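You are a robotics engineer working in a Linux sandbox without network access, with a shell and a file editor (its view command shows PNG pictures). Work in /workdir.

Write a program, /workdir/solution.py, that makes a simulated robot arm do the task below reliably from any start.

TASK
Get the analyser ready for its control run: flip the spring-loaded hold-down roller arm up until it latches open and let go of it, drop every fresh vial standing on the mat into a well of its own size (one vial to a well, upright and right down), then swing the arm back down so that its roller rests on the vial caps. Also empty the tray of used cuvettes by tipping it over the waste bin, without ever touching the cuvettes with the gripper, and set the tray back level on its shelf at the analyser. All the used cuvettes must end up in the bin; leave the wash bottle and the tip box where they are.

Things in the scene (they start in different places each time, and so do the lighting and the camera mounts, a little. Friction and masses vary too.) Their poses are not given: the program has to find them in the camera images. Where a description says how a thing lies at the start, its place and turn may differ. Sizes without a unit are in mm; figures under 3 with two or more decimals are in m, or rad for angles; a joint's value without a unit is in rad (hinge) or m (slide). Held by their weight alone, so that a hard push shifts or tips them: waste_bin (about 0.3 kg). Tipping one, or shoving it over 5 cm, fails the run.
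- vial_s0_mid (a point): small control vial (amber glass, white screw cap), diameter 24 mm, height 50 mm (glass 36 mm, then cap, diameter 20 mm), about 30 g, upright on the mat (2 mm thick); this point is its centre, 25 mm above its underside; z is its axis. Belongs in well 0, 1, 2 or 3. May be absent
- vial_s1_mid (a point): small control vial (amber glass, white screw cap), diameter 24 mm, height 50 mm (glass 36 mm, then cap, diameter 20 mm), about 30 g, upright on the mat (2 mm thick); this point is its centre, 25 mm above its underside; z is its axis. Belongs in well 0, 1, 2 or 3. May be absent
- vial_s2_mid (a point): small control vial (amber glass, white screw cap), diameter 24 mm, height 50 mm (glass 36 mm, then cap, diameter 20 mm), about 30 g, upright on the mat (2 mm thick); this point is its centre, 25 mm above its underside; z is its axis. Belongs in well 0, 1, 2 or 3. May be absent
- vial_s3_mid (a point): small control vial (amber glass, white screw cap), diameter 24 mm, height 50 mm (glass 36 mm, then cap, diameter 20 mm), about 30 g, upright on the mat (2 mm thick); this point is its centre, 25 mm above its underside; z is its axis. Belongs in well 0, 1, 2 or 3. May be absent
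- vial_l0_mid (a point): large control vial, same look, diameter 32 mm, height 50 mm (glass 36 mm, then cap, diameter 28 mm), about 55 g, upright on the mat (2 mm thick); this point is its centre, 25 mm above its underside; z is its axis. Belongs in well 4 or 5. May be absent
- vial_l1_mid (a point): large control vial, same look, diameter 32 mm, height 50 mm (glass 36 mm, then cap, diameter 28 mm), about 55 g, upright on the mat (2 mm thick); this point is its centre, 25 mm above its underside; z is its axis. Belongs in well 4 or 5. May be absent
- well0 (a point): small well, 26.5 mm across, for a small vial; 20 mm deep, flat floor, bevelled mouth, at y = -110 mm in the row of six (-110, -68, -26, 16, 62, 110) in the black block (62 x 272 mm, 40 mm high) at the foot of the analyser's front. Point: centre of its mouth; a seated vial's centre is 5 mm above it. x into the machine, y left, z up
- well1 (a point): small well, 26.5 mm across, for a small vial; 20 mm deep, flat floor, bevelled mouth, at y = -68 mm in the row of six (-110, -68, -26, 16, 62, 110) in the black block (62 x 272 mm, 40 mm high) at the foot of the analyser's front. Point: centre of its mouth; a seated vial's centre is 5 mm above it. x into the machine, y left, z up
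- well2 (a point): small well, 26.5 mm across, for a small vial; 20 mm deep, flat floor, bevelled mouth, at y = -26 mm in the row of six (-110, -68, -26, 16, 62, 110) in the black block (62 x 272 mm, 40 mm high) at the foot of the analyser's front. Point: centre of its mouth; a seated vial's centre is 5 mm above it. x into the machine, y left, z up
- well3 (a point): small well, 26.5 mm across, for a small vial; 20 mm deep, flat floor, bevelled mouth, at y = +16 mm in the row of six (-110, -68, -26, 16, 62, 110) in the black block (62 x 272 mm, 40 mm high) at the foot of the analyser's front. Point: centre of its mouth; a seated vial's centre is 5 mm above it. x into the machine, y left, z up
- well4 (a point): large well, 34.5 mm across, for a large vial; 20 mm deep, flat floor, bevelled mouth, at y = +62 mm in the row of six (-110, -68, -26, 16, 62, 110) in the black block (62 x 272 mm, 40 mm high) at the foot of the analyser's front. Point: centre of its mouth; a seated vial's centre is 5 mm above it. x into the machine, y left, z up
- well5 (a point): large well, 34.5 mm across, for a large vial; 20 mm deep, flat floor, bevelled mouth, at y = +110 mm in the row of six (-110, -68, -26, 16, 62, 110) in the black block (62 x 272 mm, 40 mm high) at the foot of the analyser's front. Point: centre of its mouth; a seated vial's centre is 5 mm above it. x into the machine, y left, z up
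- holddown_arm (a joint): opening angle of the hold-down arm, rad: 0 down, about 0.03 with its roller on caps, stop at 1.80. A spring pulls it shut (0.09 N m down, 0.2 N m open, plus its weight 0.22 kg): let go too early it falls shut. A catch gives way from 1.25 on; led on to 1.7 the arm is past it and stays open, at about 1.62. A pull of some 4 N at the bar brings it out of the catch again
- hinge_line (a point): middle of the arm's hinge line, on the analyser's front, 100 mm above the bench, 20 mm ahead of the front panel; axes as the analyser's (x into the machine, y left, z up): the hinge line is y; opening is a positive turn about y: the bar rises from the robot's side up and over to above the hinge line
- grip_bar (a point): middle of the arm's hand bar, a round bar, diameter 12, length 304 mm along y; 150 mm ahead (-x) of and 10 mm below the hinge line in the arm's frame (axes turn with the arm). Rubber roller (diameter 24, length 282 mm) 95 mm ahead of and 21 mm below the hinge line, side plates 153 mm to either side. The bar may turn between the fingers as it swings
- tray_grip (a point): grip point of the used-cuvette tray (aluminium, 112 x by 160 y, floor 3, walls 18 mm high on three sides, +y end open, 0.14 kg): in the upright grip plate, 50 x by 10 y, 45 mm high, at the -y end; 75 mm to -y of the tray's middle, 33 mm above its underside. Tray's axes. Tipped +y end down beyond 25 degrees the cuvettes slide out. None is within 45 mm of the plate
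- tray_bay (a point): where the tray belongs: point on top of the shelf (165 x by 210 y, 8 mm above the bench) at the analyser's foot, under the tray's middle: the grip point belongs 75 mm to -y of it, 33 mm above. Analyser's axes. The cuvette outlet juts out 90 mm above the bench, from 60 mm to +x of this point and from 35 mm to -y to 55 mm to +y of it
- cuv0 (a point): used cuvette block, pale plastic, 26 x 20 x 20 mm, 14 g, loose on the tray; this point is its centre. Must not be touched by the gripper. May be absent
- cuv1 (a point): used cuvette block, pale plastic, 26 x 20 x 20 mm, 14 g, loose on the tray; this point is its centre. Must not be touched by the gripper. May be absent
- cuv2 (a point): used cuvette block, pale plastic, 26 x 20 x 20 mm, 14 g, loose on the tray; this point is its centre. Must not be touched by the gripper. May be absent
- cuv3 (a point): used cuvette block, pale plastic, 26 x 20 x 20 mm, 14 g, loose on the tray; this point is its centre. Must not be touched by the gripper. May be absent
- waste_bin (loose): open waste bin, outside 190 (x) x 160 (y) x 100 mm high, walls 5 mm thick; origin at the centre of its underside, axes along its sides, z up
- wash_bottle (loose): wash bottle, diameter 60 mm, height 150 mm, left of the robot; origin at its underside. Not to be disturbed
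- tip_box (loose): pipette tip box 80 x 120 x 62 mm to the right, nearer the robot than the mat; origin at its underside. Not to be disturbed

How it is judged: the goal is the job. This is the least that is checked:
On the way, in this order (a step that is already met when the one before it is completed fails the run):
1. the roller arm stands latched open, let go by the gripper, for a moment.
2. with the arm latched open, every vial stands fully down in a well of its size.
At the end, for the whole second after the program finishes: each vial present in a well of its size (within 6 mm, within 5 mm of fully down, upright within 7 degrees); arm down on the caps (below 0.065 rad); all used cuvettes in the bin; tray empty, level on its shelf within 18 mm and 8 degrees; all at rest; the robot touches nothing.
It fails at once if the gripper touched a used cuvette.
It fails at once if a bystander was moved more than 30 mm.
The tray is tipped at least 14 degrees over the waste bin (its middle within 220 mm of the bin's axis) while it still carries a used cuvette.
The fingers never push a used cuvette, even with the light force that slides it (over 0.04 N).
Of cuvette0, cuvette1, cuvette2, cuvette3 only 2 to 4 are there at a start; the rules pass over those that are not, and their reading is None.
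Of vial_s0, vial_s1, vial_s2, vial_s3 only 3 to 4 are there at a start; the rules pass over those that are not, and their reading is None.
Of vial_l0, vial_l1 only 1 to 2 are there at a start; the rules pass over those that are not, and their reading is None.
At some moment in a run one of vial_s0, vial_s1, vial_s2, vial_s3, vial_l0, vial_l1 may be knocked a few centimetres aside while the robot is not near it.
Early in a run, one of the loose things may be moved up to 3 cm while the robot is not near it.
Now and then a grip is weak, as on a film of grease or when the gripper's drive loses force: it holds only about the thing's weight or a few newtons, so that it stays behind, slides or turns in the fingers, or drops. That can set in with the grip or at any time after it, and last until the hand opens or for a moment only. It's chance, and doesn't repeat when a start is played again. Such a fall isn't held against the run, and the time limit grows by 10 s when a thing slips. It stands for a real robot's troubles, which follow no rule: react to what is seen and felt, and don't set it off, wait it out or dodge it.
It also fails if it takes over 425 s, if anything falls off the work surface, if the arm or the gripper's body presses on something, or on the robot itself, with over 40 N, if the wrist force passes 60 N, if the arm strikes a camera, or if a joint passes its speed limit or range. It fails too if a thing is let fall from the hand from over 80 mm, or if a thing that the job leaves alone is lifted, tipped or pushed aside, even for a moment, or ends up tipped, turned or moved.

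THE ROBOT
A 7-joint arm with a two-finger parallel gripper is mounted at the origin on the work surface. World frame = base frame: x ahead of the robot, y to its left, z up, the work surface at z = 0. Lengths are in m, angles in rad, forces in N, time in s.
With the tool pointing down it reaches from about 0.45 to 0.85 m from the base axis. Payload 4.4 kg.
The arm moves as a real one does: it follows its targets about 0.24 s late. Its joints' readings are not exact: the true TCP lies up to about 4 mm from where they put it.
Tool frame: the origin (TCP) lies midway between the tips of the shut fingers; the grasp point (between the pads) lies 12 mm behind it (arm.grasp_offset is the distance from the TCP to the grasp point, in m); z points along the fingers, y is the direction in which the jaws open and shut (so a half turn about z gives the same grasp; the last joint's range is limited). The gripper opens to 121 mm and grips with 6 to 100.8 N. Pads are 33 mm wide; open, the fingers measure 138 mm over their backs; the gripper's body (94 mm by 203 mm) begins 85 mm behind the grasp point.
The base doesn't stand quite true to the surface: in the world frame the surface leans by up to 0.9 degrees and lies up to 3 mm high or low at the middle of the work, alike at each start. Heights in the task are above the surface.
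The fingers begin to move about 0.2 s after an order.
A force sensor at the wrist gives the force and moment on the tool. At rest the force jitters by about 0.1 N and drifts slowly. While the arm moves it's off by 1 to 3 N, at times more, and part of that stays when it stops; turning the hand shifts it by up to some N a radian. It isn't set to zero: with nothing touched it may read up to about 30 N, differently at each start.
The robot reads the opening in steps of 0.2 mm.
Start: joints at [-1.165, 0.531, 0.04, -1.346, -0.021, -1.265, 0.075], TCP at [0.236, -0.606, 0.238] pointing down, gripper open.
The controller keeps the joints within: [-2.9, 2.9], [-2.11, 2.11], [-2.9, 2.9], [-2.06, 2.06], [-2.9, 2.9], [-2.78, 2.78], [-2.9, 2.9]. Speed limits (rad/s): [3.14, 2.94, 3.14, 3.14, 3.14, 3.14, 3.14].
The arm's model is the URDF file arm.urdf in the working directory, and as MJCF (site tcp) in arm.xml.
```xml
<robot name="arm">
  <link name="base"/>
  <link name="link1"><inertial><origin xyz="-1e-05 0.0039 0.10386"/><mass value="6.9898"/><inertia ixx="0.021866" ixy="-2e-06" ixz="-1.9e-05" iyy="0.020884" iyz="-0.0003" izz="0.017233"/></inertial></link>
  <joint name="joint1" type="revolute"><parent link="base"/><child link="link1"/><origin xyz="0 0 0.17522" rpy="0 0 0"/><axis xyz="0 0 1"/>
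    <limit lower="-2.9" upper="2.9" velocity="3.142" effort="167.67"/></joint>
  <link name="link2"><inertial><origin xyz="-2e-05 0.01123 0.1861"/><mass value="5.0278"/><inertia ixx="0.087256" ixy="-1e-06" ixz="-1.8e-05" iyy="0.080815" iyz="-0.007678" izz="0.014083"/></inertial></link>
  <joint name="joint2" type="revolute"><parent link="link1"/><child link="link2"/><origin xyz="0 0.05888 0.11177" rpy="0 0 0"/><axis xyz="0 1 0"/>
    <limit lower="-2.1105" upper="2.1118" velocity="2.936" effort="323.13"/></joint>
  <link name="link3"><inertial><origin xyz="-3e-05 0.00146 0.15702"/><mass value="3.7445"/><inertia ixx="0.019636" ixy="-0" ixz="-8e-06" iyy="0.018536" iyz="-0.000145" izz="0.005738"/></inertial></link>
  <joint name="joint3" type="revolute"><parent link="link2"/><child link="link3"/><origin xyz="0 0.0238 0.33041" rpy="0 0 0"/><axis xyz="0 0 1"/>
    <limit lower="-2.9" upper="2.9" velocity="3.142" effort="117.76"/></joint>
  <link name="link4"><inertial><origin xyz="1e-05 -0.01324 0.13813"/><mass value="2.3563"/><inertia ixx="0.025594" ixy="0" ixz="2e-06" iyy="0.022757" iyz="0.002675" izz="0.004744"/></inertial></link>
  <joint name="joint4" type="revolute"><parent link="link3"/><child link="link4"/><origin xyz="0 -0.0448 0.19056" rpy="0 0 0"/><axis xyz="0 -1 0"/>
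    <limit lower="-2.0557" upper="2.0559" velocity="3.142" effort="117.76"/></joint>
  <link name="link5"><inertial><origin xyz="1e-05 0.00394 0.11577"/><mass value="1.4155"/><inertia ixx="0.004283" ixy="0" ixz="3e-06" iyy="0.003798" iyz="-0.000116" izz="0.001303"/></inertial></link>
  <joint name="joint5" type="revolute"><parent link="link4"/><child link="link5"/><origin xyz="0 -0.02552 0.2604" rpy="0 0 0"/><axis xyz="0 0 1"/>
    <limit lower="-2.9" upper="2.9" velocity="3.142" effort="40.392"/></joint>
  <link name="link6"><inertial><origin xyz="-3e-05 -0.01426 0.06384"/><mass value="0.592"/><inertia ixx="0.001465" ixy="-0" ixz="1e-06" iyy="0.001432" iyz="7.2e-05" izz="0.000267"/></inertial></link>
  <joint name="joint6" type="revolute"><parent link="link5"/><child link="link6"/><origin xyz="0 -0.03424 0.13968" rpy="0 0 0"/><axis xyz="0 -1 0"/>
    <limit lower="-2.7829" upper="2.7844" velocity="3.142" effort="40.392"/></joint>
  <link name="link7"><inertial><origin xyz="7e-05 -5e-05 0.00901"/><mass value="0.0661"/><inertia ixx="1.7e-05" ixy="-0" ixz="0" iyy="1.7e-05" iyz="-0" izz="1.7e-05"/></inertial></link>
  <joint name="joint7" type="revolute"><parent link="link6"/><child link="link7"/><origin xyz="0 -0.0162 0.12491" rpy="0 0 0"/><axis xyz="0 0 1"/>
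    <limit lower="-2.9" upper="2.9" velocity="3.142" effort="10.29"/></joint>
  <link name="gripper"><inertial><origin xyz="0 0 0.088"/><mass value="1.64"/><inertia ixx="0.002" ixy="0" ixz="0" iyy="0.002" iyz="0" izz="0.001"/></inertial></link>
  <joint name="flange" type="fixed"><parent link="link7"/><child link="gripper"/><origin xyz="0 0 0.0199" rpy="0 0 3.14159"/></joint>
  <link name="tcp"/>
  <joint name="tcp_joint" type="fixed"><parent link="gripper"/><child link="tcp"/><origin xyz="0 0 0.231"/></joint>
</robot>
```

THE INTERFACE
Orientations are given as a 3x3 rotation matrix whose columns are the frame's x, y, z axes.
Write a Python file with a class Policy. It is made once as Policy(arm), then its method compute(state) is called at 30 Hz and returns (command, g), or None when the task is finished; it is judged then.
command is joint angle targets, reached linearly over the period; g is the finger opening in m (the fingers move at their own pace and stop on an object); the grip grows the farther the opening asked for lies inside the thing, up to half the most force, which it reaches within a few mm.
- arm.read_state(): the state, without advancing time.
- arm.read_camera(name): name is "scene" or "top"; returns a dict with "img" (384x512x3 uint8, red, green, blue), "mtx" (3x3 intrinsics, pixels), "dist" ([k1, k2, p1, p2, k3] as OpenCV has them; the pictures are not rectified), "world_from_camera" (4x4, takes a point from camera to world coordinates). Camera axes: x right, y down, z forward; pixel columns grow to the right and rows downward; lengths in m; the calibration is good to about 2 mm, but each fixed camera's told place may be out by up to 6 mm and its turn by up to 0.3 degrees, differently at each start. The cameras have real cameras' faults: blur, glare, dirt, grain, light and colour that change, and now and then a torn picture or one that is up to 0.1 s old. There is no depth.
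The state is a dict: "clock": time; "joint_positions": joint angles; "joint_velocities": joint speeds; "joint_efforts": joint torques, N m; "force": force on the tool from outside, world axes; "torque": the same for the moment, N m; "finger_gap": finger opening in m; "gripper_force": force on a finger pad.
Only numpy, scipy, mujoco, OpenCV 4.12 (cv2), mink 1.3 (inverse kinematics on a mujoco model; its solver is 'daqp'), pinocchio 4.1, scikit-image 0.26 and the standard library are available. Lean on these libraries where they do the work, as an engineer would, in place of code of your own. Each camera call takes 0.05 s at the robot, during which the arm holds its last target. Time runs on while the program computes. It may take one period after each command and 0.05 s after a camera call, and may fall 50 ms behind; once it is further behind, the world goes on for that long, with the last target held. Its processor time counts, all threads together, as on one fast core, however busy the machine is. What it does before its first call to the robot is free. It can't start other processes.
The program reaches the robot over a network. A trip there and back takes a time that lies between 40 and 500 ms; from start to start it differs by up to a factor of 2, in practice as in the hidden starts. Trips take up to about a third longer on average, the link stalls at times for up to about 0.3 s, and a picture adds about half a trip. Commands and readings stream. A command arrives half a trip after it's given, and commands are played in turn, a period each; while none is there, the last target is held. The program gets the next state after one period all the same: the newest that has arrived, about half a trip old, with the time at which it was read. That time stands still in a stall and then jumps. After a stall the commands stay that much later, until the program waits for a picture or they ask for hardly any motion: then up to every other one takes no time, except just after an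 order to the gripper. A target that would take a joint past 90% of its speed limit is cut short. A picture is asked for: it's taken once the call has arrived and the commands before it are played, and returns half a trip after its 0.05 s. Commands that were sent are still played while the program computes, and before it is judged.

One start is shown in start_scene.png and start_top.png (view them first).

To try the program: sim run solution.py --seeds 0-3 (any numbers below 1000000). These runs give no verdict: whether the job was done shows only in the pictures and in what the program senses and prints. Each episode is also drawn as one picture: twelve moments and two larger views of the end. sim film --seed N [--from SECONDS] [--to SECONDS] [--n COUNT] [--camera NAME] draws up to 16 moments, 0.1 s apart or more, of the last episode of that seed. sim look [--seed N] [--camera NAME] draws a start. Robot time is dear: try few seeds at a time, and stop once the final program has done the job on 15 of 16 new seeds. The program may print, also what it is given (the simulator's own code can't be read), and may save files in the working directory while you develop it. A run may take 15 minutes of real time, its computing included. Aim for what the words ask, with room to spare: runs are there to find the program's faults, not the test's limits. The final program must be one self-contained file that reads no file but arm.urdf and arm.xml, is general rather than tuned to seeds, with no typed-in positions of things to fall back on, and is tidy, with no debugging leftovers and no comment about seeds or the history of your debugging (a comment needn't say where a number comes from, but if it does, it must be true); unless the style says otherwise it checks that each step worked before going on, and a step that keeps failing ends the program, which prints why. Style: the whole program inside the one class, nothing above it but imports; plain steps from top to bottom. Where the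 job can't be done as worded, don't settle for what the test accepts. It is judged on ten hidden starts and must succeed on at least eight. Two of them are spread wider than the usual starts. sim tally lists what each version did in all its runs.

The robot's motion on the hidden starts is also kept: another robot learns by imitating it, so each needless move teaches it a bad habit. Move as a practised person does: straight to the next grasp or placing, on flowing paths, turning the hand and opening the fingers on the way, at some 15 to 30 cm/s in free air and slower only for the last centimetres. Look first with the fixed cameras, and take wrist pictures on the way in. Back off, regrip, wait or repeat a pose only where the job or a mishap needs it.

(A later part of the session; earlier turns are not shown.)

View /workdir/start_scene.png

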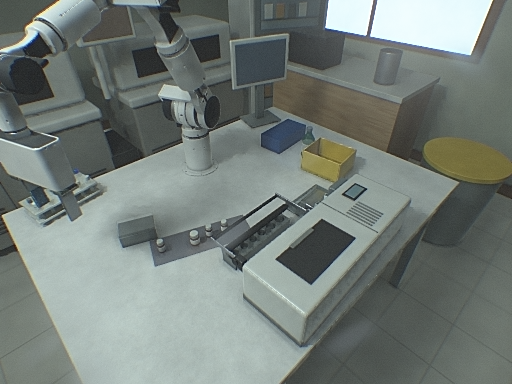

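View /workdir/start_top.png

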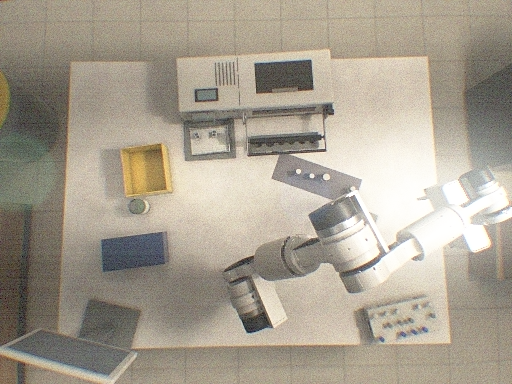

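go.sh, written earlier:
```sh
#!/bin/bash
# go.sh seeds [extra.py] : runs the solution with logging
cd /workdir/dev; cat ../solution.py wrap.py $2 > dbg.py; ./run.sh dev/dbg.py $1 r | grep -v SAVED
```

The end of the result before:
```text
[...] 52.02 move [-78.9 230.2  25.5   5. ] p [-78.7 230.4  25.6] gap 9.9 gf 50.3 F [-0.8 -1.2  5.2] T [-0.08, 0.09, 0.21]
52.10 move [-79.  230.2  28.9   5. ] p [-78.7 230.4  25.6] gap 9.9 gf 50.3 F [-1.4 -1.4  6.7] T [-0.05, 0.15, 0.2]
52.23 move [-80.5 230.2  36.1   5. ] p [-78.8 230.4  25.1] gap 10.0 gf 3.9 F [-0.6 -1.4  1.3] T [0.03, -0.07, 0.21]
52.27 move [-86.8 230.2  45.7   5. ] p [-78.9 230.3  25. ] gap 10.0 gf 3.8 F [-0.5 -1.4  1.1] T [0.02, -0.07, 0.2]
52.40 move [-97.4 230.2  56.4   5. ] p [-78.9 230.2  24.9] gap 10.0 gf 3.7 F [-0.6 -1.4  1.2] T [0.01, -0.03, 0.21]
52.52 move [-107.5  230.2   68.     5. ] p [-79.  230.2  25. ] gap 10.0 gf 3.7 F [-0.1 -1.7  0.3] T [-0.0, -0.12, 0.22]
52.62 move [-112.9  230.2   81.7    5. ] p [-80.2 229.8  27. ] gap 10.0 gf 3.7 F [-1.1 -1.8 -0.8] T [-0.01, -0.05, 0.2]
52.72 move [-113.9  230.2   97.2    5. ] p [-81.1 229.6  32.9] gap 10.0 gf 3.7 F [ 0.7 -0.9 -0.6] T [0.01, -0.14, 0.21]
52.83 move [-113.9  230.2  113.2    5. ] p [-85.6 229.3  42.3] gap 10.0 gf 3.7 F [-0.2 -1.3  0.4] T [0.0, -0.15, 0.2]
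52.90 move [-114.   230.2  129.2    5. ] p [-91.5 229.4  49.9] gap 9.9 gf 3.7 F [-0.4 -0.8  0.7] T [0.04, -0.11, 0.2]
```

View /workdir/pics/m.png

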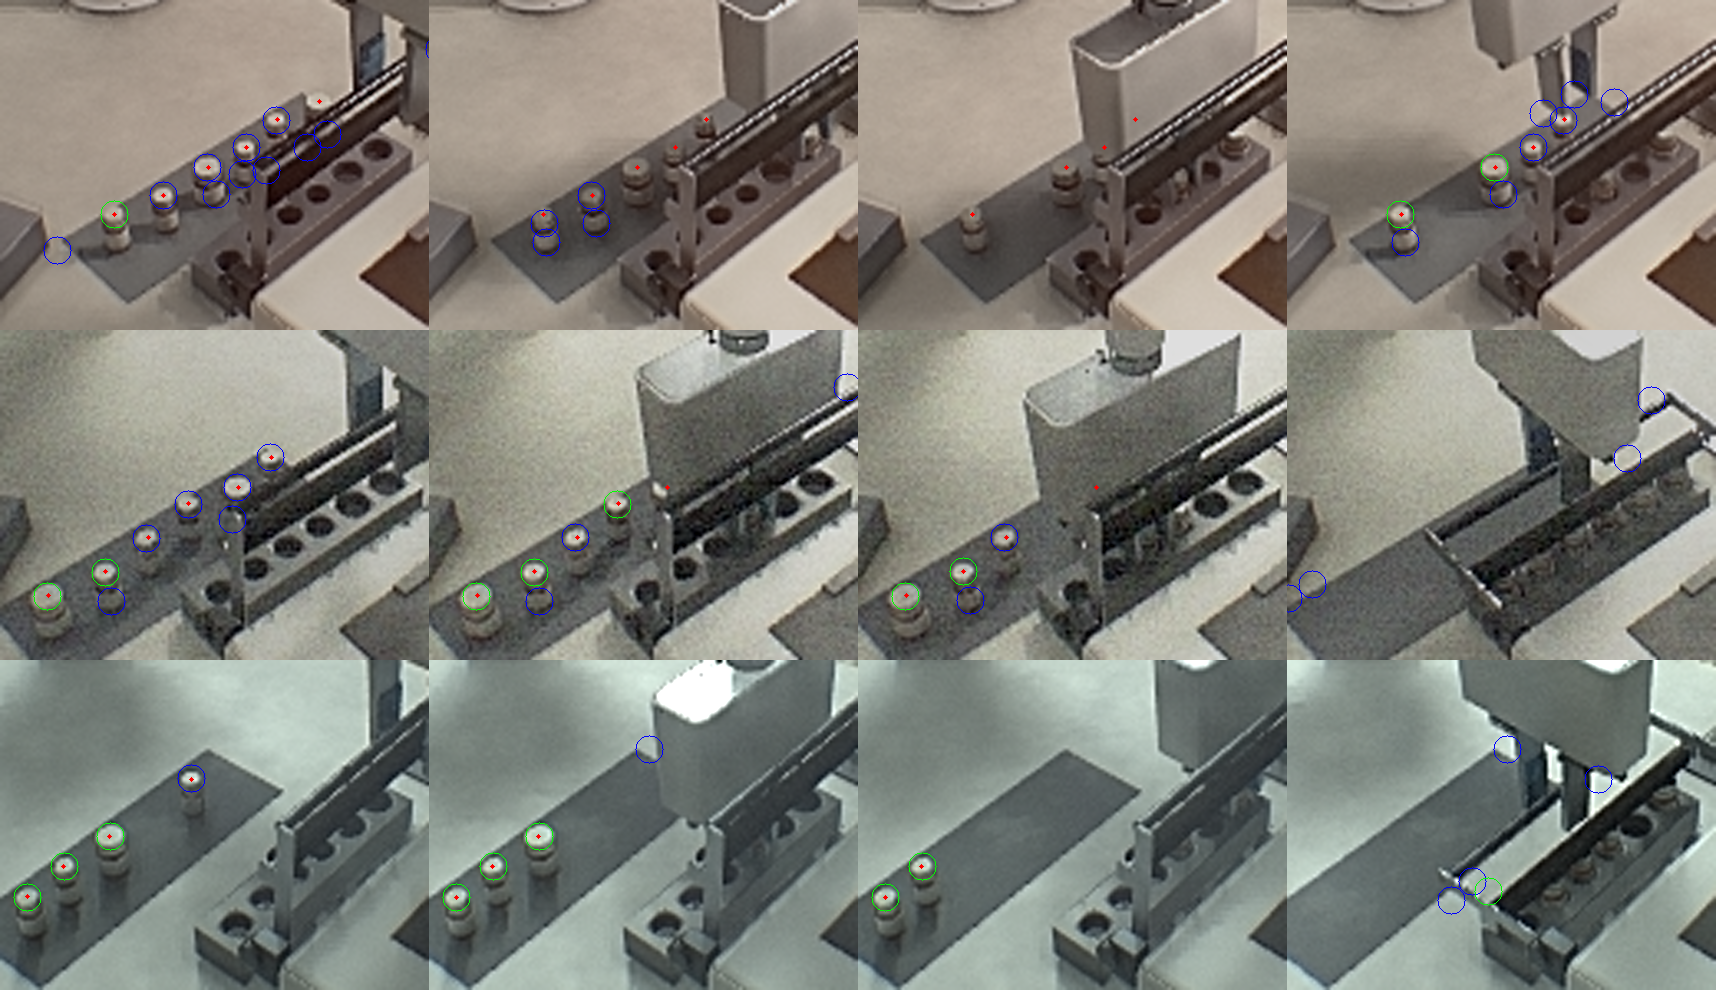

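```bash
cd /workdir/dev; python - <<'E'
from ed import Ed
with Ed() as e:
    e.rep("np.array([0, -0.0016, 0])","np.array([0, -0.0036, 0])")
    e.rep("TRAY_SHUT, TRAY_OPENING = 0.005, 0.036","TRAY_SHUT, TRAY_OPENING = 0.0095, 0.036")
    e.rep('''            view = self.picture("scene")
            if self.see_arm_angle(view) > 1.3:
                self.arm_angle = view["arm_angle"] = self.LATCHED
                self.list_vials(self.picture("top"), view)
                return
''','''            scene, top = self.picture("scene"), self.picture("top")
            if self.arm_is_up(top):
                self.arm_angle = self.LATCHED
                self.list_vials(top, scene)
                return
''')
    e.rep('''        view["arm_angle"] = self.arm_angle\n''','')
    e.rep('view["arm_angle"]','self.arm_angle')
    e.rep('''            self.arm_angle = self.see_arm_angle(self.picture("scene"))
            if self.arm_angle < 0.3:
                return
''','''            scene, top = self.picture("scene"), self.picture("top")
            if not self.arm_is_up(top):
                self.arm_angle = self.ON_CAPS
                if self.roller_rise(scene) > 0.007:
                    raise self.GiveUp("the roller stands too high: a vial is not right down in its well")
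                return top
''')
    e.rep('''        yield from self.close_arm()
        yield from self.empty_tray()''','''        view = yield from self.close_arm()
        yield from self.empty_tray(view)''')
    e.rep('''lowers it onto the caps."""''','''lowers it onto the caps; returns the last top picture."""''')
    e.rep("def empty_tray(self):","def empty_tray(self, view):")
    e.rep('''self.look_for(self.find_tray, "the tray")''','''self.look_for(self.find_tray, "the tray", view)''')
    e.rep('''            yield from self.hold(0.3)

    def carry''','''            yield from self.hold(0.3)
            view = None

    def carry''')
    e.rep("what, view=None):","what, view):")
    e.rep('''"""A top picture, and what `find` finds in it."""''','''"""A top picture, the given one if it serves, and what `find` finds in it."""''')
    e.fn('see_arm_angle','''
    def arm_is_up(self, top):
        """Whether a top picture shows the black roller at its latched place rather than over the wells."""
        light = []
        for angle in (self.LATCHED, self.ON_CAPS):
            roller = self.on_arm(self.ROLLER, angle) + np.outer(np.linspace(-0.135, 0.135, 40), [0, 1, 0])
            roller = roller[self.visible(top, roller, with_arm=False)]
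            strips = self.sample(top["grey"], self.project(top, roller + np.array([[[-0.005, 0, 0]], [[0.006, 0, 0]]])))
            light.append(np.median(strips.max(0)))
        self.dbg = light + [len(roller)]
        return light[0] < light[1]

    def roller_rise(self, scene):
        """How far a scene picture shows the roller above where it rests on seated caps."""
        edge = self.on_arm(self.ROLLER, self.ON_CAPS) + [-0.010, 0, 0.0066]
        edge = self.line(edge + [0, 0.15, 0], edge - [0, 0.13, 0], 24, 1)
        pixels, normals, weights = self.find_edges(scene, edge[:, :3], edge[:, 3:6], edge[:, 6], 4)
        here = self.project(scene, edge[:, :3])
        per_mm = ((self.project(scene, edge[:, :3] + [0, 0, 0.001]) - here) * normals).sum(1)
        rises = (0.001 * ((pixels - here) * normals).sum(1) / per_mm)[(weights > 0.5) & self.visible(scene, edge[:, :3], with_arm=False)]
        return np.percentile(rises, 25) if len(rises) else 0.0
''')
    e.fn('load_vials','''
    def load_vials(self):
        """Takes the vials from left to right, which keeps the rest in the scene camera's view."""
        top = self.on_arm(self.BAR, self.LATCHED)
        way_out = [(self.raised(self.hand, 0.04), self.BRISK),
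                   (self.pose(top + [-0.06, 0, 0.03], self.hand[6], yaw=-1.3), self.FAST)]
        fallen, mishaps = None, 0
        while self.vials or len(self.WELLS) - len(self.free_wells) < self.vial_count:
            if self.vials:
                if (yield from self.load_a_vial(way_out)):
                    way_out = [(self.raised(self.hand, 0.04), self.BRISK)]
                    continue
            elif fallen:
                yield from self.stand_up(fallen, way_out)
            elif mishaps > 1 and not way_out:
                raise self.GiveUp("a vial is missing, or lies where the hand cannot get at it")
            mishaps += 1
            if mishaps > 3 * self.TRIES:
                raise self.GiveUp("not every vial could be put into a well")
            fallen = yield from self.take_stock()
            way_out = []
''')
    e.fn('load_a_vial','''
    def load_a_vial(self, way_out):
        """Moves the next vial into a well; false after a mishap."""
        vial = max(self.vials, key=lambda vial: vial["place"][1] + 0.06 * vial["just_seen"])
        if not vial["just_seen"]:
            yield from self.move(*way_out, (self.pose([*vial["place"], 0.095], vial["size"] + 0.012), self.FAST))
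            way_out = []
            self.confirm_vials(self.picture("scene"))
            if not vial["just_seen"] and not vial["rechecked"]:
                print("A vial is not seen where it stood.")
                return False

        # While the hand's offset across the jaws is unsure, it comes down a little to one side.
        unsure = self.offset_cov[1, 1] > 0.0009 ** 2
        grasp = self.vial_grasp(vial, aside=0.003 if unsure else 0)
        yield from self.move(*way_out, (self.raised(grasp, 0.055), self.FAST), (self.raised(grasp, 0.02), self.BRISK), (grasp, self.NEAR))
        self.vials = [other for other in self.vials if other is not vial]
        unloaded = self.state["force"]
        if unsure:
            yield from self.feel_vial(vial)
        if not (yield from self.grip(vial["size"])):
            print("The fingers did not get hold of the vial.")
            yield from self.release(grasp[6])
            return False
        tcp, axes = self.hand_frame(self.state["joint_positions"])
        in_hand = (vial["place"] - tcp[:2]) @ axes[:2, 0]

        well = max(y for y, size in self.free_wells.items() if size == vial["size"])
        mouth = self.pose([self.ROW_X - in_hand, well, self.BLOCK_TOP + self.GRIP_HEIGHT], self.hand[6])
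        lifted = self.raised(self.hand, 0.072)
        met_rim = False

        def watch():
            nonlocal met_rim
            height = self.hand_frame(self.state["joint_positions"])[0][2] - mouth[2]
            met_rim |= self.hand[2] < mouth[2] and -0.005 < height < 0.02 and self.state["force"][2] - unloaded[2] > 7
            return self.hand_is_empty()

        yield from self.move((lifted, self.BRISK), (self.raised(mouth, 0.034), self.FAST),
                             (self.raised(mouth, 0.005), self.NEAR), (self.raised(mouth, -0.016), self.SLOW), until=watch)
        yield from self.hold(1.5, until=lambda: watch() or self.has_arrived())
        if self.hand_is_empty():
            print("The vial slipped from the fingers.")
            return False
        push = (self.state["force"] - unloaded) @ self.axes
        if met_rim and push[2] > 7:
            # It has slid up between the fingers, so they go lower to stand it on the mat again.
            print("The vial stuck on the rim of the well.")
            self.offset_cov = self.offset_cov + np.eye(3) * 0.002 ** 2
            yield from self.move((self.raised(mouth, 0.034), self.BRISK), (lifted, self.FAST),
                                 (self.raised(lifted, -0.06), self.BRISK), (self.raised(lifted, -0.086), self.SLOW))
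            yield from self.release(grasp[6])
            return False
        wall = self.hand_frame(self.state["joint_positions"])[0][1]

        yield from self.release(vial["size"] + 0.006)
        if abs(push[1]) > 3.5:
            self.correct_hand([0, 1, 0], well + np.sign(push[1]) * -0.0013 - wall, 0.0005)
        del self.free_wells[well]
        if self.vials:
            self.confirm_vials(self.picture("scene"))
        return True
'''.replace("well + np.sign(push[1]) * -0.0013","well - np.sign(push[1]) * 0.0013"))
    e.fn('vial_grasp','''
    def vial_grasp(self, vial, aside):
        """The grasp on the glass that turns the hand least while the fingers clear the neighbours."""
        others = [other for other in self.vials if other is not vial]
        place, gap = np.r_[vial["place"], self.MAT_TOP + self.GRIP_HEIGHT], vial["size"] + 0.011 + 2 * aside
        grasps = [self.pose(place + aside * self.turned(yaw)[:, 1], gap, yaw=yaw) for yaw in np.radians(np.arange(-90, 91, 10))]
        return max(grasps, key=lambda grasp: min(self.finger_room(grasp, others), 0.004) - 0.001 * abs(grasp[3]))

    def finger_room(self, grasp, vials=()):
        """The least distance from the open fingers to the well block's front and to these vials."""
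        things = [(vial["place"], vial["size"] / 2) for vial in vials]
        things += [((self.ROW_X - 0.031, y), 0) for y in np.linspace(-0.136, 0.136, 69)]
        places, radii = map(np.array, zip(*things))
        local = abs((places - grasp[:2]) @ self.turned(grasp[3])[:2, :2])
        return (np.linalg.norm(np.maximum(local - [0.0165, grasp[6] / 2 + 0.0085], 0), axis=1) - radii).min()
''')
    e.fn('take_stock','''
    def take_stock(self):
        """After a mishap: moves aside and sees afresh where the vials are. Returns a fallen one, if any."""
        clear = self.raised(self.hand, max(0.12 - self.hand[2], 0))
        yield from self.move((clear, self.BRISK), (self.pose([-0.16, 0.3, 0.19], 0.04), self.FAST))
        yield from self.hold(0.3)
        scene, top = self.picture("scene"), self.picture("top")
        for well, size in list(self.free_wells.items()):
            seat = np.array([self.ROW_X, well, self.BLOCK_TOP - self.WELL_DEPTH + self.VIAL_HEIGHT])
            middle, _, quality, _ = self.fit_cap(top, seat, self.CAP_RADII[size], sized=True)
            if quality > 0.68 and np.linalg.norm(middle - seat) < 0.003:
                del self.free_wells[well]
        self.vials = []
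        self.list_vials(top, scene)
        for vial in self.vials:
            vial["just_seen"], vial["rechecked"] = False, True
        if len(self.WELLS) - len(self.free_wells) + len(self.vials) < self.vial_count:
            return self.find_fallen_vial(top)
        return None

    def stand_up(self, vial, way_out):
        """Lays a fallen vial where there is room, takes it with the hand leaning, and turns it upright."""
        size, heading = vial["size"], vial["heading"]
        along, across, _ = self.turned(heading).T
        low, opening = np.r_[vial["place"], 0.006], size + 0.011
        spot = np.array([-0.24, -0.13 - self.origin[1], 0.006])
        self.swivel_for(vial["place"], spot[:2])

        yaw = (heading + np.pi / 2) % np.pi - np.pi / 2
        grasps = [self.pose(low + slide * along, opening, yaw=yaw) for slide in (-0.007, 0.003, -0.017, 0.013)]
        grasps += [self.pose(low + shift * across, 0.061, yaw=heading % np.pi - np.pi / 2) for shift in (0.011, -0.011)]
        grasp = next((grasp for grasp in grasps if self.finger_room(grasp) > 0.0015), None)
        if grasp is None:
            raise self.GiveUp("a fallen vial lies too close to the well block")
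        by_its_ends = grasp[6] > opening
        yield from self.move(*way_out, (self.raised(grasp, 0.09), self.FAST), (self.raised(grasp, 0.03), self.BRISK), (grasp, self.NEAR))
        if not (yield from self.grip(self.VIAL_HEIGHT if by_its_ends else size)):
            yield from self.release(grasp[6])
            return
        if by_its_ends:
            yield from self.move((self.hand - 0.04 * np.eye(8)[0], self.NEAR))
            yield from self.release(grasp[6])
            return

        # Cap to the right. Leaning 45 degrees that way, half a turn of the hand stands the vial up.
        yaw = -np.pi / 2 if np.cos(heading - yaw) > 0 else np.pi / 2
        lean = -yaw / 2
        laid = self.pose(spot - [0, (grasp[:2] - vial["place"]) @ along[:2], 0], self.hand[6], yaw=yaw)
        yield from self.move((self.raised(self.hand, 0.05), self.BRISK), (self.raised(laid, 0.05), self.FAST),
                             (self.raised(laid, 0.015), self.BRISK), (laid, self.SLOW), until=self.hand_is_empty)
        yield from self.release(opening)
        leaning = self.pose([spot[0], spot[1] + 0.008, 0.017], opening, yaw=yaw, pitch=lean)
        yield from self.move((self.raised((self.hand + leaning) / 2, 0.004), self.NEAR), (leaning, self.NEAR))
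        if (yield from self.grip(size)):
            upright = self.pose([spot[0], spot[1], 0.020], self.hand[6], yaw=-yaw, pitch=-lean)
            yield from self.move((self.raised(self.hand, 0.04), self.BRISK), (self.raised(upright, 0.04), self.FAST),
                                 (upright, self.SLOW), until=self.hand_is_empty)
        yield from self.release(opening)
''')
    e.rep('''        for vial in self.vials:
            radius = np.hypot(*(self.origin + self.axes @ [*vial["place"], 0])[:2])
            if radius < 0.385:
                raise self.GiveUp("a vial stands too near the robot's base")
            self.swivel = max(self.swivel, 0.35, np.interp(radius, [0.385, 0.41, 0.44, 0.5], [1.25, 0.85, 0.52, 0]))
''','''        self.swivel_for(*(vial["place"] for vial in self.vials))

    def swivel_for(self, *places):
        """Swings the elbow out far enough for the upright hand to reach down to these places."""
        radius = min((np.hypot(*(self.origin + self.axes @ [*place, 0])[:2]) for place in places), default=1)
        if radius < 0.385:
            raise self.GiveUp("a vial is too near the robot's base")
        self.swivel = max(self.swivel, np.interp(radius, [0.385, 0.41, 0.44, 0.46], [1.25, 0.85, 0.52, 0.35]))
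''')
    e.rep("doubts=0","rechecked=False")
    e.rep('''        if scene:
            for cap in self.confirm_vials(scene):
''','''        self.vial_count = max(self.vial_count, len(self.WELLS) - len(self.free_wells) + len(self.vials))
        if scene:
            self.confirm_vials(scene)
            for cap in self.find_caps(scene):
''')
    e.rep("        self.free_wells = dict","        self.vial_count = 4                         # there are at least four in all\n        self.free_wells = dict")
    e.fn('confirm_vials','''
    def confirm_vials(self, scene):
        """Marks the vials that a scene picture shows in their places."""
        for vial in self.vials:
            cap = np.r_[vial["place"], self.MAT_TOP + self.VIAL_HEIGHT]
            middle, _, quality, _ = self.fit_cap(scene, cap, self.CAP_RADII[vial["size"]], sized=True)
            vial["dbg"] = quality, np.linalg.norm(middle - cap), self.visible(scene, cap[None])[0]
            vial["just_seen"] = quality > 0.42 and np.linalg.norm(middle - cap) < 0.004 and self.visible(scene, cap[None])[0]
''')
    e.rep("        radii, roundness = {self.SMALL: 0.0094, self.LARGE: 0.0135}, {}","        radii, roundness = self.CAP_RADII, {}")
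    e.rep("    MAT_TOP, VIAL","    CAP_RADII = {SMALL: 0.0094, LARGE: 0.0135}      # as the caps' tops show in pictures\n    MAT_TOP, VIAL")
    e.fn('settle','''
    def has_arrived(self):
        """Whether the readings, which come late, show that the move just ordered is over."""
        tcp, _ = self.hand_frame(self.state["joint_positions"])
        return abs(tcp[2] - self.hand[2]) < 0.008 and abs(self.state["joint_velocities"]).max() < 0.025
''')
    e.fn('grip','''
    def grip(self, width, gap=None):
        """Shuts the fingers on a thing of this width; true if they hold it. A feeble grip is taken again."""
        gap = gap or width - self.SQUEEZE
        yield from self.hold(0.07, until=lambda: self.hand[6] < width)
        for _ in range(2):
            self.hand = self.with_gap(self.hand, gap)
            yield from self.hold(1.6, until=lambda: self.state["finger_gap"] < width + 0.0006)
            yield from self.hold(0.4, until=lambda: self.state["gripper_force"] > 4)
            if self.hand_is_empty() or self.state["finger_gap"] > width + 0.002:
                return False
            if self.state["gripper_force"] > 4:
                return True
            yield from self.release(width + 0.008)
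            yield from self.hold(1.0, until=lambda: self.state["finger_gap"] > width + 0.004)
        return False
''')
    e.fn('carry_tray','''
    def carry_tray(self, tray, pour):
        """Takes the tray by its plate, goes through the pouring poses and sets it down in its bay."""
        def way_up(place, yaw):
            # The tray is drawn out from under the cuvette outlet before it rises.
            steps = ((0, self.BAY[2]), (0, 0.022), (0.035, 0.055), (0.035, 0.135))
            return [self.tray_hold(place - [out, 0], height, yaw) for out, height in steps]

        def set_down(way):
            legs = zip(way, (self.SLOW, self.BRISK, self.FAST, self.FAST))
            return list(legs)[::-1]

        up, home = way_up(tray[:2], tray[2]), way_up(self.BAY[:2], 0)
        grasp = self.with_gap(up[0], self.TRAY_OPENING)
        clear = self.raised(self.hand, max(0.13 - self.hand[2], 0))
        yield from self.move((clear, self.BRISK), (self.raised(grasp, 0.125), self.FAST),
                             (self.raised(grasp, 0.03), self.FAST), (grasp, self.NEAR))
        if not (yield from self.grip(0.010, self.TRAY_SHUT)):
            print("The fingers did not get hold of the tray.")
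            return
        if not pour:
            yield from self.move((up[1], self.NEAR), *set_down(home[:2]), until=self.hand_is_empty)
            return

        def weak_on_the_way_up():
            return self.state["gripper_force"] < 8 and up[0][2] + 0.003 < self.hand[2] < up[3][2]

        legs = zip(up[1:] + pour, (self.NEAR, self.BRISK, self.BRISK, self.FAST, self.NEAR, self.NEAR))
        yield from self.move(*legs, until=lambda: weak_on_the_way_up() or self.hand_is_empty())
        if weak_on_the_way_up() and not self.hand_is_empty():
            print("The grip on the tray went weak; setting it down to take it again.")
            yield from self.move(*set_down([pose for pose in up if pose[2] < self.hand[2]]), until=self.hand_is_empty)
            return
        yield from self.hold(0.5, until=self.hand_is_empty)
        yield from self.move((pour[1], self.FAST), (pour[0], self.FAST), *set_down(home), until=self.hand_is_empty)
        if self.hand_is_empty():
            print("The tray slipped from the fingers.")
''')
    e.rep('''    # ------------------------------------------------------------------ tray and bin
''','''    def find_fallen_vial(self, top):
        """The vial lying in front of the block, by its stripes: amber foot, label, amber shoulder, cap."""
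        xs, ys = np.arange(-0.42, -0.09, 0.002), np.arange(-0.45, 0.23, 0.002)
        plan = self.plan_view(top, top["grey"], xs, ys, 0.02)
        grid = np.dstack(np.broadcast_arrays(xs[16:-16, None], ys[16:-16], 0.02))
        allowed = (grid[..., 0] < -0.133) & self.visible(top, grid[::4, ::4].reshape(-1, 3)).reshape(
            grid[::4, ::4].shape[:2]).repeat(4, 0).repeat(4, 1)[:grid.shape[0], :grid.shape[1]]
        for vial in self.vials:
            allowed &= np.linalg.norm(grid[..., :2] - vial["place"], axis=2) > 0.025
        x, y = np.mgrid[-49:50, -49:50] * 0.002 / 3
        best, fallen = 0.0, None
        for size in set(self.free_wells.values()):
            for heading in np.radians(np.arange(0, 360, 10)):
                along, across = x * np.cos(heading) + y * np.sin(heading), y * np.cos(heading) - x * np.sin(heading)
                outside = np.maximum(abs(along) - 0.025, abs(across) - size / 2 + 0.002 * (along > 0.011))
                stripes = np.array([0.3, 0.9, 0.3, 0.95])[np.digitize(along, [-0.019, 0.002, 0.011])]
                drawn = [np.where(outside < 0, stripes, 0.5), outside < 0.002]
                template, mask = (cv2.resize(np.float32(image), (33, 33), interpolation=cv2.INTER_AREA) for image in drawn)
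                match = cv2.matchTemplate(plan, cv2.GaussianBlur(template, (0, 0), 0.8), cv2.TM_CCOEFF_NORMED, mask=np.float32(mask > 0.5))
                match = np.nan_to_num(match, posinf=0) * allowed
                if match.max() > best:
                    best = match.max()
                    fallen = {"place": grid.reshape(-1, 3)[match.argmax(), :2], "heading": heading, "size": size}
        self.dbg = best
        return fallen if best > 0.6 else None

    # ------------------------------------------------------------------ tray and bin
''')
s=open('wrap.py').read()
a=s.index("    def see_arm"); b=s.index("    def show")
s=s[:a]+'''    def arm_is_up(s,v):
        a=super().arm_is_up(v); s.say('up',a,np.array(s.dbg)); return a
    def roller_rise(s,v):
        a=super().roller_rise(v); s.say('rise %.1f'%(a*1e3)); return a
    def find_fallen_vial(s,v):
        a=super().find_fallen_vial(v); s.say('fallen',a,s.dbg); return a
'''+s[b:]
s=s.replace("('dist','world_from_camera','arm_angle')},","('dist','world_from_camera')},arm_angle=s.arm_angle,")
open('wrap.py','w').write(s)
E
cat > t11.py <<'E'
from off import *
P=policy()
for n in ('r0','r1','r3','r5'):
    p,V,L=replay(P,n); o=[]
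    for w in V[2:]:
        p.offset=w['rec']['off']; p.arm_angle=w['rec']['arm_angle']
        if w['name']=='top': p.arm_is_up(w); o.append(np.array(p.dbg).round().tolist())
    print(n,o)
    k=[i for i,w in enumerate(V) if w['name']=='scene'][-1]; p.arm_angle=.03; print(' rise',p.roller_rise(V[k])*1e3,p.roller_rise(V[2])*1e3)
    p.arm_angle=1.62
    for w in V[3:k]:
        if w['name']=='scene':
            p.vials=[dict(v) for v in w['rec']['vials']]; p.confirm_vials(w); a=' '.join('%.2f/%.1f%s'%(v['dbg'][0],v['dbg'][1]*1e3,'' if v['dbg'][2] else 'h') for v in p.vials)
            p.vials=[dict(v,place=v['place']+d) for v in w['rec']['vials'] for d in ([.02,0],[-.02,0],[0,.025],[.03,-.027],[-.01,.01],[.01,0])]; p.confirm_vials(w); print('   ',a,' false:',sum(v['just_seen'] for v in p.vials),'/',len(p.vials))
E
python t11.py
```

```text
r0 [[40.0, 104.0, 29.0], [81.0, 47.0, 10.0], [77.0, 44.0, 9.0]]
 rise -1.2086020853647668 -5.789199610789561
    0.82/0.9 0.66/1.3 0.89/1.6 0.92/1.9 0.96/0.9 0.96/0.9  false: 0 / 36
    0.83/1.2 0.94/1.3 0.89/1.5 0.54/1.0h 0.94/1.3  false: 0 / 30
    0.92/1.5 0.89/1.9 0.10/4.0h 0.93/0.7  false: 0 / 24
    0.91/1.4 0.02/2.4h 0.93/1.1  false: 0 / 18
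    0.86/1.4 0.13/0.6h  false: 0 / 12
    0.92/1.0  false: 0 / 6
r1 [[43.0, 91.0, 40.0], [89.0, 53.0, 7.0], [102.0, 44.0, 8.0]]
 rise -2.196462990060448 -5.935286717640351
    0.76/0.9 0.80/1.0 0.90/0.7 0.95/1.0  false: 0 / 24
    0.89/0.5 0.80/0.3 0.90/0.6  false: 0 / 18
    0.89/0.5 0.80/0.4  false: 0 / 12
    0.80/0.4  false: 0 / 6
r3 [[32.0, 99.0, 36.0], [110.0, 69.0, 8.0], [103.0, 46.0, 7.0]]
 rise -0.9354883606141926 -5.173019991924303
    0.73/1.1 0.84/0.5 0.93/0.5 0.90/1.3 0.93/0.3 0.62/1.4  false: 1 / 36
    0.51/2.7 0.86/1.0 0.95/1.1 0.39/5.6 0.46/3.3  false: 0 / 30
    0.51/2.2 0.47/0.7 0.15/3.8h 0.12/3.7h  false: 0 / 24
    0.86/0.7 0.91/0.7 0.86/1.9 0.90/0.4  false: 1 / 24
    0.54/1.9 0.23/6.6h 0.00/0.0h  false: 1 / 18
    0.87/0.8 0.59/2.1 0.77/0.5  false: 1 / 18
    0.58/1.0 0.11/1.7h  false: 0 / 12
    0.00/0.0h  false: 0 / 6
    0.64/0.7  false: 1 / 6
r5 [[42.0, 118.0, 39.0], [107.0, 56.0, 10.0], [108.0, 45.0, 9.0], [109.0, 46.0, 9.0]]
 rise -1.5199014385343794 -5.802210813335108
    0.64/0.9 0.39/2.2 0.78/1.5 0.90/0.5 0.82/1.9  false: 1 / 30
    0.61/1.0 0.84/1.8 0.86/0.4 0.81/1.1  false: 1 / 24
    0.76/1.9 0.92/0.5 0.89/1.2  false: 2 / 18
    0.80/1.9 0.90/1.0  false: 0 / 12
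    0.84/1.1  false: 0 / 6
```

```bash
cd /workdir/dev; sed -i 's/roller_rise(scene) > 0.007/roller_rise(scene) > 0.004/' ../solution.py; cat > drop.py <<'E'
Wrap=Policy
class Policy(Wrap):
    dropped=0; n=0
    def job(s):
        s.look_at_the_bench(); s.when=np.random.default_rng(int(s.origin[0]*1e6)).integers(0,9); yield from s.open_arm(); yield from s.load_vials(); print('loaded',s.free_wells)
    def order(s,pose):
        q,g=super().order(pose)
        if len(s.free_wells)==5 and s.dropped==0 and g<.0315 and abs(g*1e3%8-7)<.01 and pose[2]>.075:
            s.n+=1
            if s.n>s.when: s.dropped=1; s.say('DROP',pose[:3])
        if 0<s.dropped<9: s.dropped+=1; g+=.012
        return q,g
E
./go.sh 20-23 drop.py
```

```text
seed 20: ran (59.36 s, 0.42 s of it while the program computed)
  peaks (forces smoothed over 0.04 s; joint_speed as a share of its limit): {'wrist_N': 19.16, 'joint_speed': 0.54}
  printed:
    0.7 list sw 0.35 s(-251,-351) L(-241,-300) L(-230,-248) s(-224,-193) s(-221,-136) s(-215,-79)
    5.3   corr [-2.78  0.    0.  ] [0.4  4.06 4.06] acc 0.4
    5.3   corr [-2.74  0.39 -0.58] [0.8  2.92 2.73] trust 0.46
    7.3 release peak 19 F [ -4.7  -1.6 -12.2] gap 11.5 f 26.6
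    8.7 up True [38.73 82.07 28.  ]
    8.7 list sw 0.35 s(-251,-351) L(-241,-300) L(-230,-248) s(-224,-193) s(-221,-136) s(-215,-79)
    12.0   corr [-2.74  0.45 -0.61] [1.06 0.59 2.29] acc 0.6
    14.8 release peak 3 F [ 0.2 -0.2 -0.5] gap 23.4 f 17.5
    18.8 DROP [-0.19 -0.11  0.1 ]
    The vial slipped from the fingers.
    22.8 list sw 0.35 s(-251,-351) L(-241,-300) L(-230,-248) s(-224,-193) s(-176,-97)
    29.3 release peak 7 F [1.1 0.2 0.2] gap 23.4 f 17.2
    35.6 release peak 8 F [-0.1  0.1 -0.2] gap 23.4 f 17.6
    42.4 release peak 18 F [8.7 0.8 1.3] gap 31.4 f 20.7
    50.1 release peak 20 F [9.7 0.5 2.6] gap 31.4 f 20.7
    57.4 release peak 16 F [3.7 0.  0. ] gap 23.4 f 18.5
    loaded {}
seed 21: ran (76.09 s, 0.62 s of it while the program computed)
  peaks (forces smoothed over 0.04 s; joint_speed as a share of its limit): {'wrist_N': 12.21, 'joint_speed': 0.46}
  printed:
    0.9 list sw 0.65 s(-241,-96) L(-241,19) L(-239,-149) s(-238,130) s(-228,-37) s(-220,74)
    5.6   corr [-1.59  0.    0.  ] [0.4  4.06 4.06] acc 0.4
    5.6   corr [-1.56  2.26  1.26] [0.8  2.73 2.69] trust 0.41
    7.6 release peak 12 F [-2.8  4.7 -1.6] gap 11.2 f 10.0
    9.4 up True [25.65 87.4  36.  ]
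    9.4 conf s(-241,-96) L(-241,19) L(-239,-149)? s(-238,130)? s(-229,-37) s(-221,74)
    9.4 list sw 0.65 s(-241,-96) L(-241,19) L(-239,-149)? s(-238,130)? s(-229,-37) s(-221,74)
    12.8   corr [-1.59  3.82  0.44] [1.06 0.59 2.38] acc 0.6
    15.8 release peak 3 F [ 0.4 -0.  -0.7] gap 23.4 f 18.5
    16.8 conf s(-241,-96)? L(-241,19)? L(-239,-149) s(-238,130)? s(-229,-37)
    18.6 conf s(-241,-96) L(-241,19) L(-239,-149) s(-238,130)? s(-229,-37)
    A vial is not seen where it stood.
    21.4 list sw 0.65 s(-241,-96) L(-241,19) L(-239,-149) s(-238,130) s(-229,-37)
    23.2 conf s(-241,-96) L(-241,19) L(-239,-149) s(-238,130)? s(-229,-37)
    25.6 DROP [-0.22  0.11  0.1 ]
    The vial slipped from the fingers.
    30.3 list sw 0.65 s(-241,-96) L(-241,19) L(-239,-149) s(-229,-37) s(-203,97)
    36.6 release peak 7 F [-1.5  0.4 -0.5] gap 23.4 f 17.6
    37.7 conf s(-241,-96)? L(-241,19)? L(-239,-149)? s(-229,-37)?
    44.0 release peak 7 F [-0.3  0.5 -0.3] gap 31.4 f 19.1
    45.0 conf s(-241,-96)? L(-239,-149) s(-229,-37)
    50.3 release peak 7 F [ 1.7  1.2 -1.3] gap 23.4 f 18.0
    51.3 conf s(-241,-96)? L(-239,-149)?
    53.0 conf s(-241,-96)? L(-239,-149)
    55.1 grip False gap 22.9 f 0.0 yaw 0.00
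    The fingers did not get hold of the vial.
    55.1 release peak 2 F [-0.1 -0.5 -0.1] gap 22.9 f 0.0
    59.6 list sw 0.65 L(-239,-149) s(-196,-112)
    62.2 conf L(-239,-149)? s(-196,-112)
    66.4 release peak 7 F [ 0.   0.1 -1. ] gap 23.4 f 18.2
    67.4 conf L(-239,-149)?
    69.2 conf L(-239,-149)?
    74.0 release peak 15 F [ 1.8 -1.2 -0. ] gap 31.4 f 19.6
    loaded {}
seed 22: ran (59.09 s, 0.41 s of it while the program computed)
  peaks (forces smoothed over 0.04 s; joint_speed as a share of its limit): {'wrist_N': 12.57, 'joint_speed': 0.46}
  printed:
    0.7 list sw 0.64 s(-238,-53) s(-237,4) L(-227,58) s(-229,110) L(-210,169) s(-205,219)
    5.3   corr [-3.91  0.    0.  ] [0.4  4.06 4.06] acc 0.4
    5.3   corr [-3.89  2.    1.36] [0.8  2.71 2.76] trust 0.40
    7.2 release peak 13 F [-2.9  3.9  0.3] gap 11.2 f 10.2
    8.8 up True [35.72 83.69 40.  ]
    8.8 conf s(-238,-53) s(-237,4) L(-228,58) s(-229,109) L(-210,169) s(-205,219)?
    8.8 list sw 0.64 s(-238,-53) s(-237,4) L(-228,58) s(-229,109) L(-210,169) s(-205,219)?
    12.5   corr [-4.1   3.47  0.57] [1.   1.31 2.52] acc 0.9
    12.7 grip True gap 31.7 f 10.5 yaw 0.70
    15.3 release peak 4 F [-0.5  0.5 -1. ] gap 31.4 f 19.6
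    16.1 conf s(-238,-53) s(-237,4) L(-228,58) s(-229,109)? s(-205,219)?
    19.7   corr [-4.03  3.68  0.49] [1.15 0.56 2.56] acc 0.6
    20.5 DROP [-0.19  0.2   0.1 ]
    The vial slipped from the fingers.
    24.6 list sw 0.64 s(-238,-53) s(-237,4) L(-228,58) s(-229,109) s(-184,189)
    30.6 release peak 6 F [ 0.  -0.7 -1. ] gap 23.4 f 17.5
    31.4 conf s(-238,-53) s(-237,4)? L(-228,58)? s(-229,109)?
    37.4 release peak 7 F [-0.4  1.  -1. ] gap 23.4 f 17.7
    38.2 conf s(-238,-53) s(-237,4)? L(-228,58)?
    44.1 release peak 8 F [ 0.8  0.3 -0.9] gap 31.4 f 19.1
    50.2 release peak 7 F [ 0.9  0.5 -0.9] gap 23.4 f 18.0
    51.2 conf s(-238,-53)?
    57.1 release peak 8 F [0.5 0.3 0.2] gap 23.4 f 18.3
    loaded {}
seed 23: ran (78.13 s, 4.81 s of it while the program computed)
  peaks (forces smoothed over 0.04 s; joint_speed as a share of its limit): {'wrist_N': 18.0, 'joint_speed': 0.49}
  printed:
    0.9 list sw 0.50 s(-276,-231) L(-259,-177) s(-242,-123) s(-240,-13) s(-238,-70) L(-218,36)
    5.7   corr [-4.55  0.    0.  ] [0.4  4.06 4.06] acc 0.4
    5.7   corr [-4.53  2.06  1.52] [0.8  2.9  3.14] trust 0.36
    7.7 release peak 18 F [  2.5   4.1 -11.2] gap 11.2 f 14.1
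    9.5 up True [ 86.87 121.24  32.  ]
    9.5 list sw 0.50 s(-276,-231) L(-259,-177) s(-242,-123) s(-240,-13) s(-238,-70) L(-218,36)
    12.8   corr [-4.55  4.78 -0.4 ] [1.07 0.62 2.46] acc 0.6
    15.8 release peak 3 F [-0.2  0.8 -1. ] gap 31.4 f 19.9
    20.0 DROP [-0.22 -0.01  0.1 ]
    The vial slipped from the fingers.
    24.4 list sw 0.50 s(-276,-231) L(-259,-177) s(-242,-123) s(-238,-70) s(-206,-6)
    31.0 release peak 7 F [ 0.6 -0.3 -1. ] gap 23.4 f 17.3
    37.4 release peak 7 F [ 0.9 -0.4 -0.2] gap 23.4 f 17.6
    38.4 conf s(-276,-231)? L(-259,-177)? s(-242,-123)
    44.0 release peak 7 F [ 1.3 -0.7  0. ] gap 23.4 f 17.8
    45.0 conf s(-276,-231)? L(-259,-177)?
    47.0 conf s(-276,-231)? L(-259,-177)?
    49.1 grip False gap 31.0 f 0.0 yaw 0.00
    The fingers did not get hold of the vial.
    49.1 release peak 2 F [ 0.1 -0.7  0.6] gap 31.0 f 0.0
    53.9 list sw 0.50 L(-287,-214)
    53.9 fallen {'place': array([-0.17, -0.41]), 'heading': np.float64(5.585053606381854), 'size': 0.024} 0.6833596
    65.1 release peak 21 F [6.9 1.2 1.3] gap 31.4 f 20.6
    69.9 grip False gap 22.9 f 0.0 yaw -0.70
    69.9 release peak 2 F [-0.   0.5  0.1] gap 22.9 f 0.0
    75.5 list sw 0.63 
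    75.5 fallen {'place': array([-0.35,  0.03]), 'heading': np.float64(1.5707963267948966), 'size': 0.024} 0.6648639
    Stopped: a vial is too near the robot's base
seed 20 drawn, picture: /workdir/pics/film_33_20.png
seed 21 drawn, picture: /workdir/pics/film_33_21.png
seed 22 drawn, picture: /workdir/pics/film_33_22.png
seed 23 drawn, picture: /workdir/pics/film_33_23.png
4 run
```

```bash
cd /workdir/dev; for i in 20 21 22 23; do cp ../data/r$i.pkl ../data/d$i.pkl; done; cat > t10.py <<'E'
from off import *
P=policy(); ims=[]
for n,ts in (('d23',(38.4,45,47,53.4,53.9,75,75.5)),('d21',(8.7,18.6,44.9,51.3,69.2))):
    p,V,L=replay(P,n)
    for t in ts:
        w=min(V,key=lambda w:abs(w['rec']['st']['clock']-t)); p.offset=w['rec']['off']; u=p.project(w,np.array([-.22,-.13 if n=='d23' else 0,.05])).round().astype(int); o=u-[65,50]
        im=cv2.resize(w['img'][o[1]:o[1]+100,o[0]:o[0]+130],None,fx=3.3,fy=3.3,interpolation=cv2.INTER_CUBIC); im*=125/im.mean()
        for v in w['rec']['vials']:
            c=(p.project(w,np.r_[v['place'],.052])-o+.5)*3.3; cv2.circle(im,tuple(c.round().astype(int)),2,(255,0,0),-1)
        p.vials=[dict(v) for v in w['rec']['vials']]; p.confirm_vials(w); print(n,t,w['name'],' '.join('%.2f/%.1f%s'%(v['dbg'][0],v['dbg'][1]*1e3,'' if v['dbg'][2] else 'h') for v in p.vials))
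        for v in p.find_caps(w):
            c=(p.project(w,np.r_[v['place'],.052])-o+.5)*3.3; cv2.circle(im,tuple(c.round().astype(int)),14,(0,255,0) if v['sure'] else (0,0,255),1)
        ims.append(im)
save('m',np.vstack([np.hstack(ims[i:i+4]) for i in (0,4,8)]))
E
python t10.py
```

View /workdir/pics/m.png

```text
d23 38.4 scene 0.09/6.5 0.00/1.7 0.63/1.6
d23 45 scene 0.13/7.8 0.02/2.2
d23 47 scene 0.06/3.5 0.01/0.4
d23 53.4 scene 0.12/4.7
d23 53.9 top 0.03/0.4
d23 75 scene 
d23 75.5 top 
d21 8.7 scene 0.61/0.7 0.62/1.0 0.31/1.5 0.37/0.3 0.92/0.9 0.91/0.4
d21 18.6 scene 0.70/0.5 0.72/1.1 0.69/1.2 0.23/4.2 0.93/0.9
d21 44.9 scene 0.04/3.4 0.73/1.1 0.70/1.8
d21 51.3 scene 0.01/1.5h 0.30/1.0
d21 69.2 scene 0.34/1.8
```

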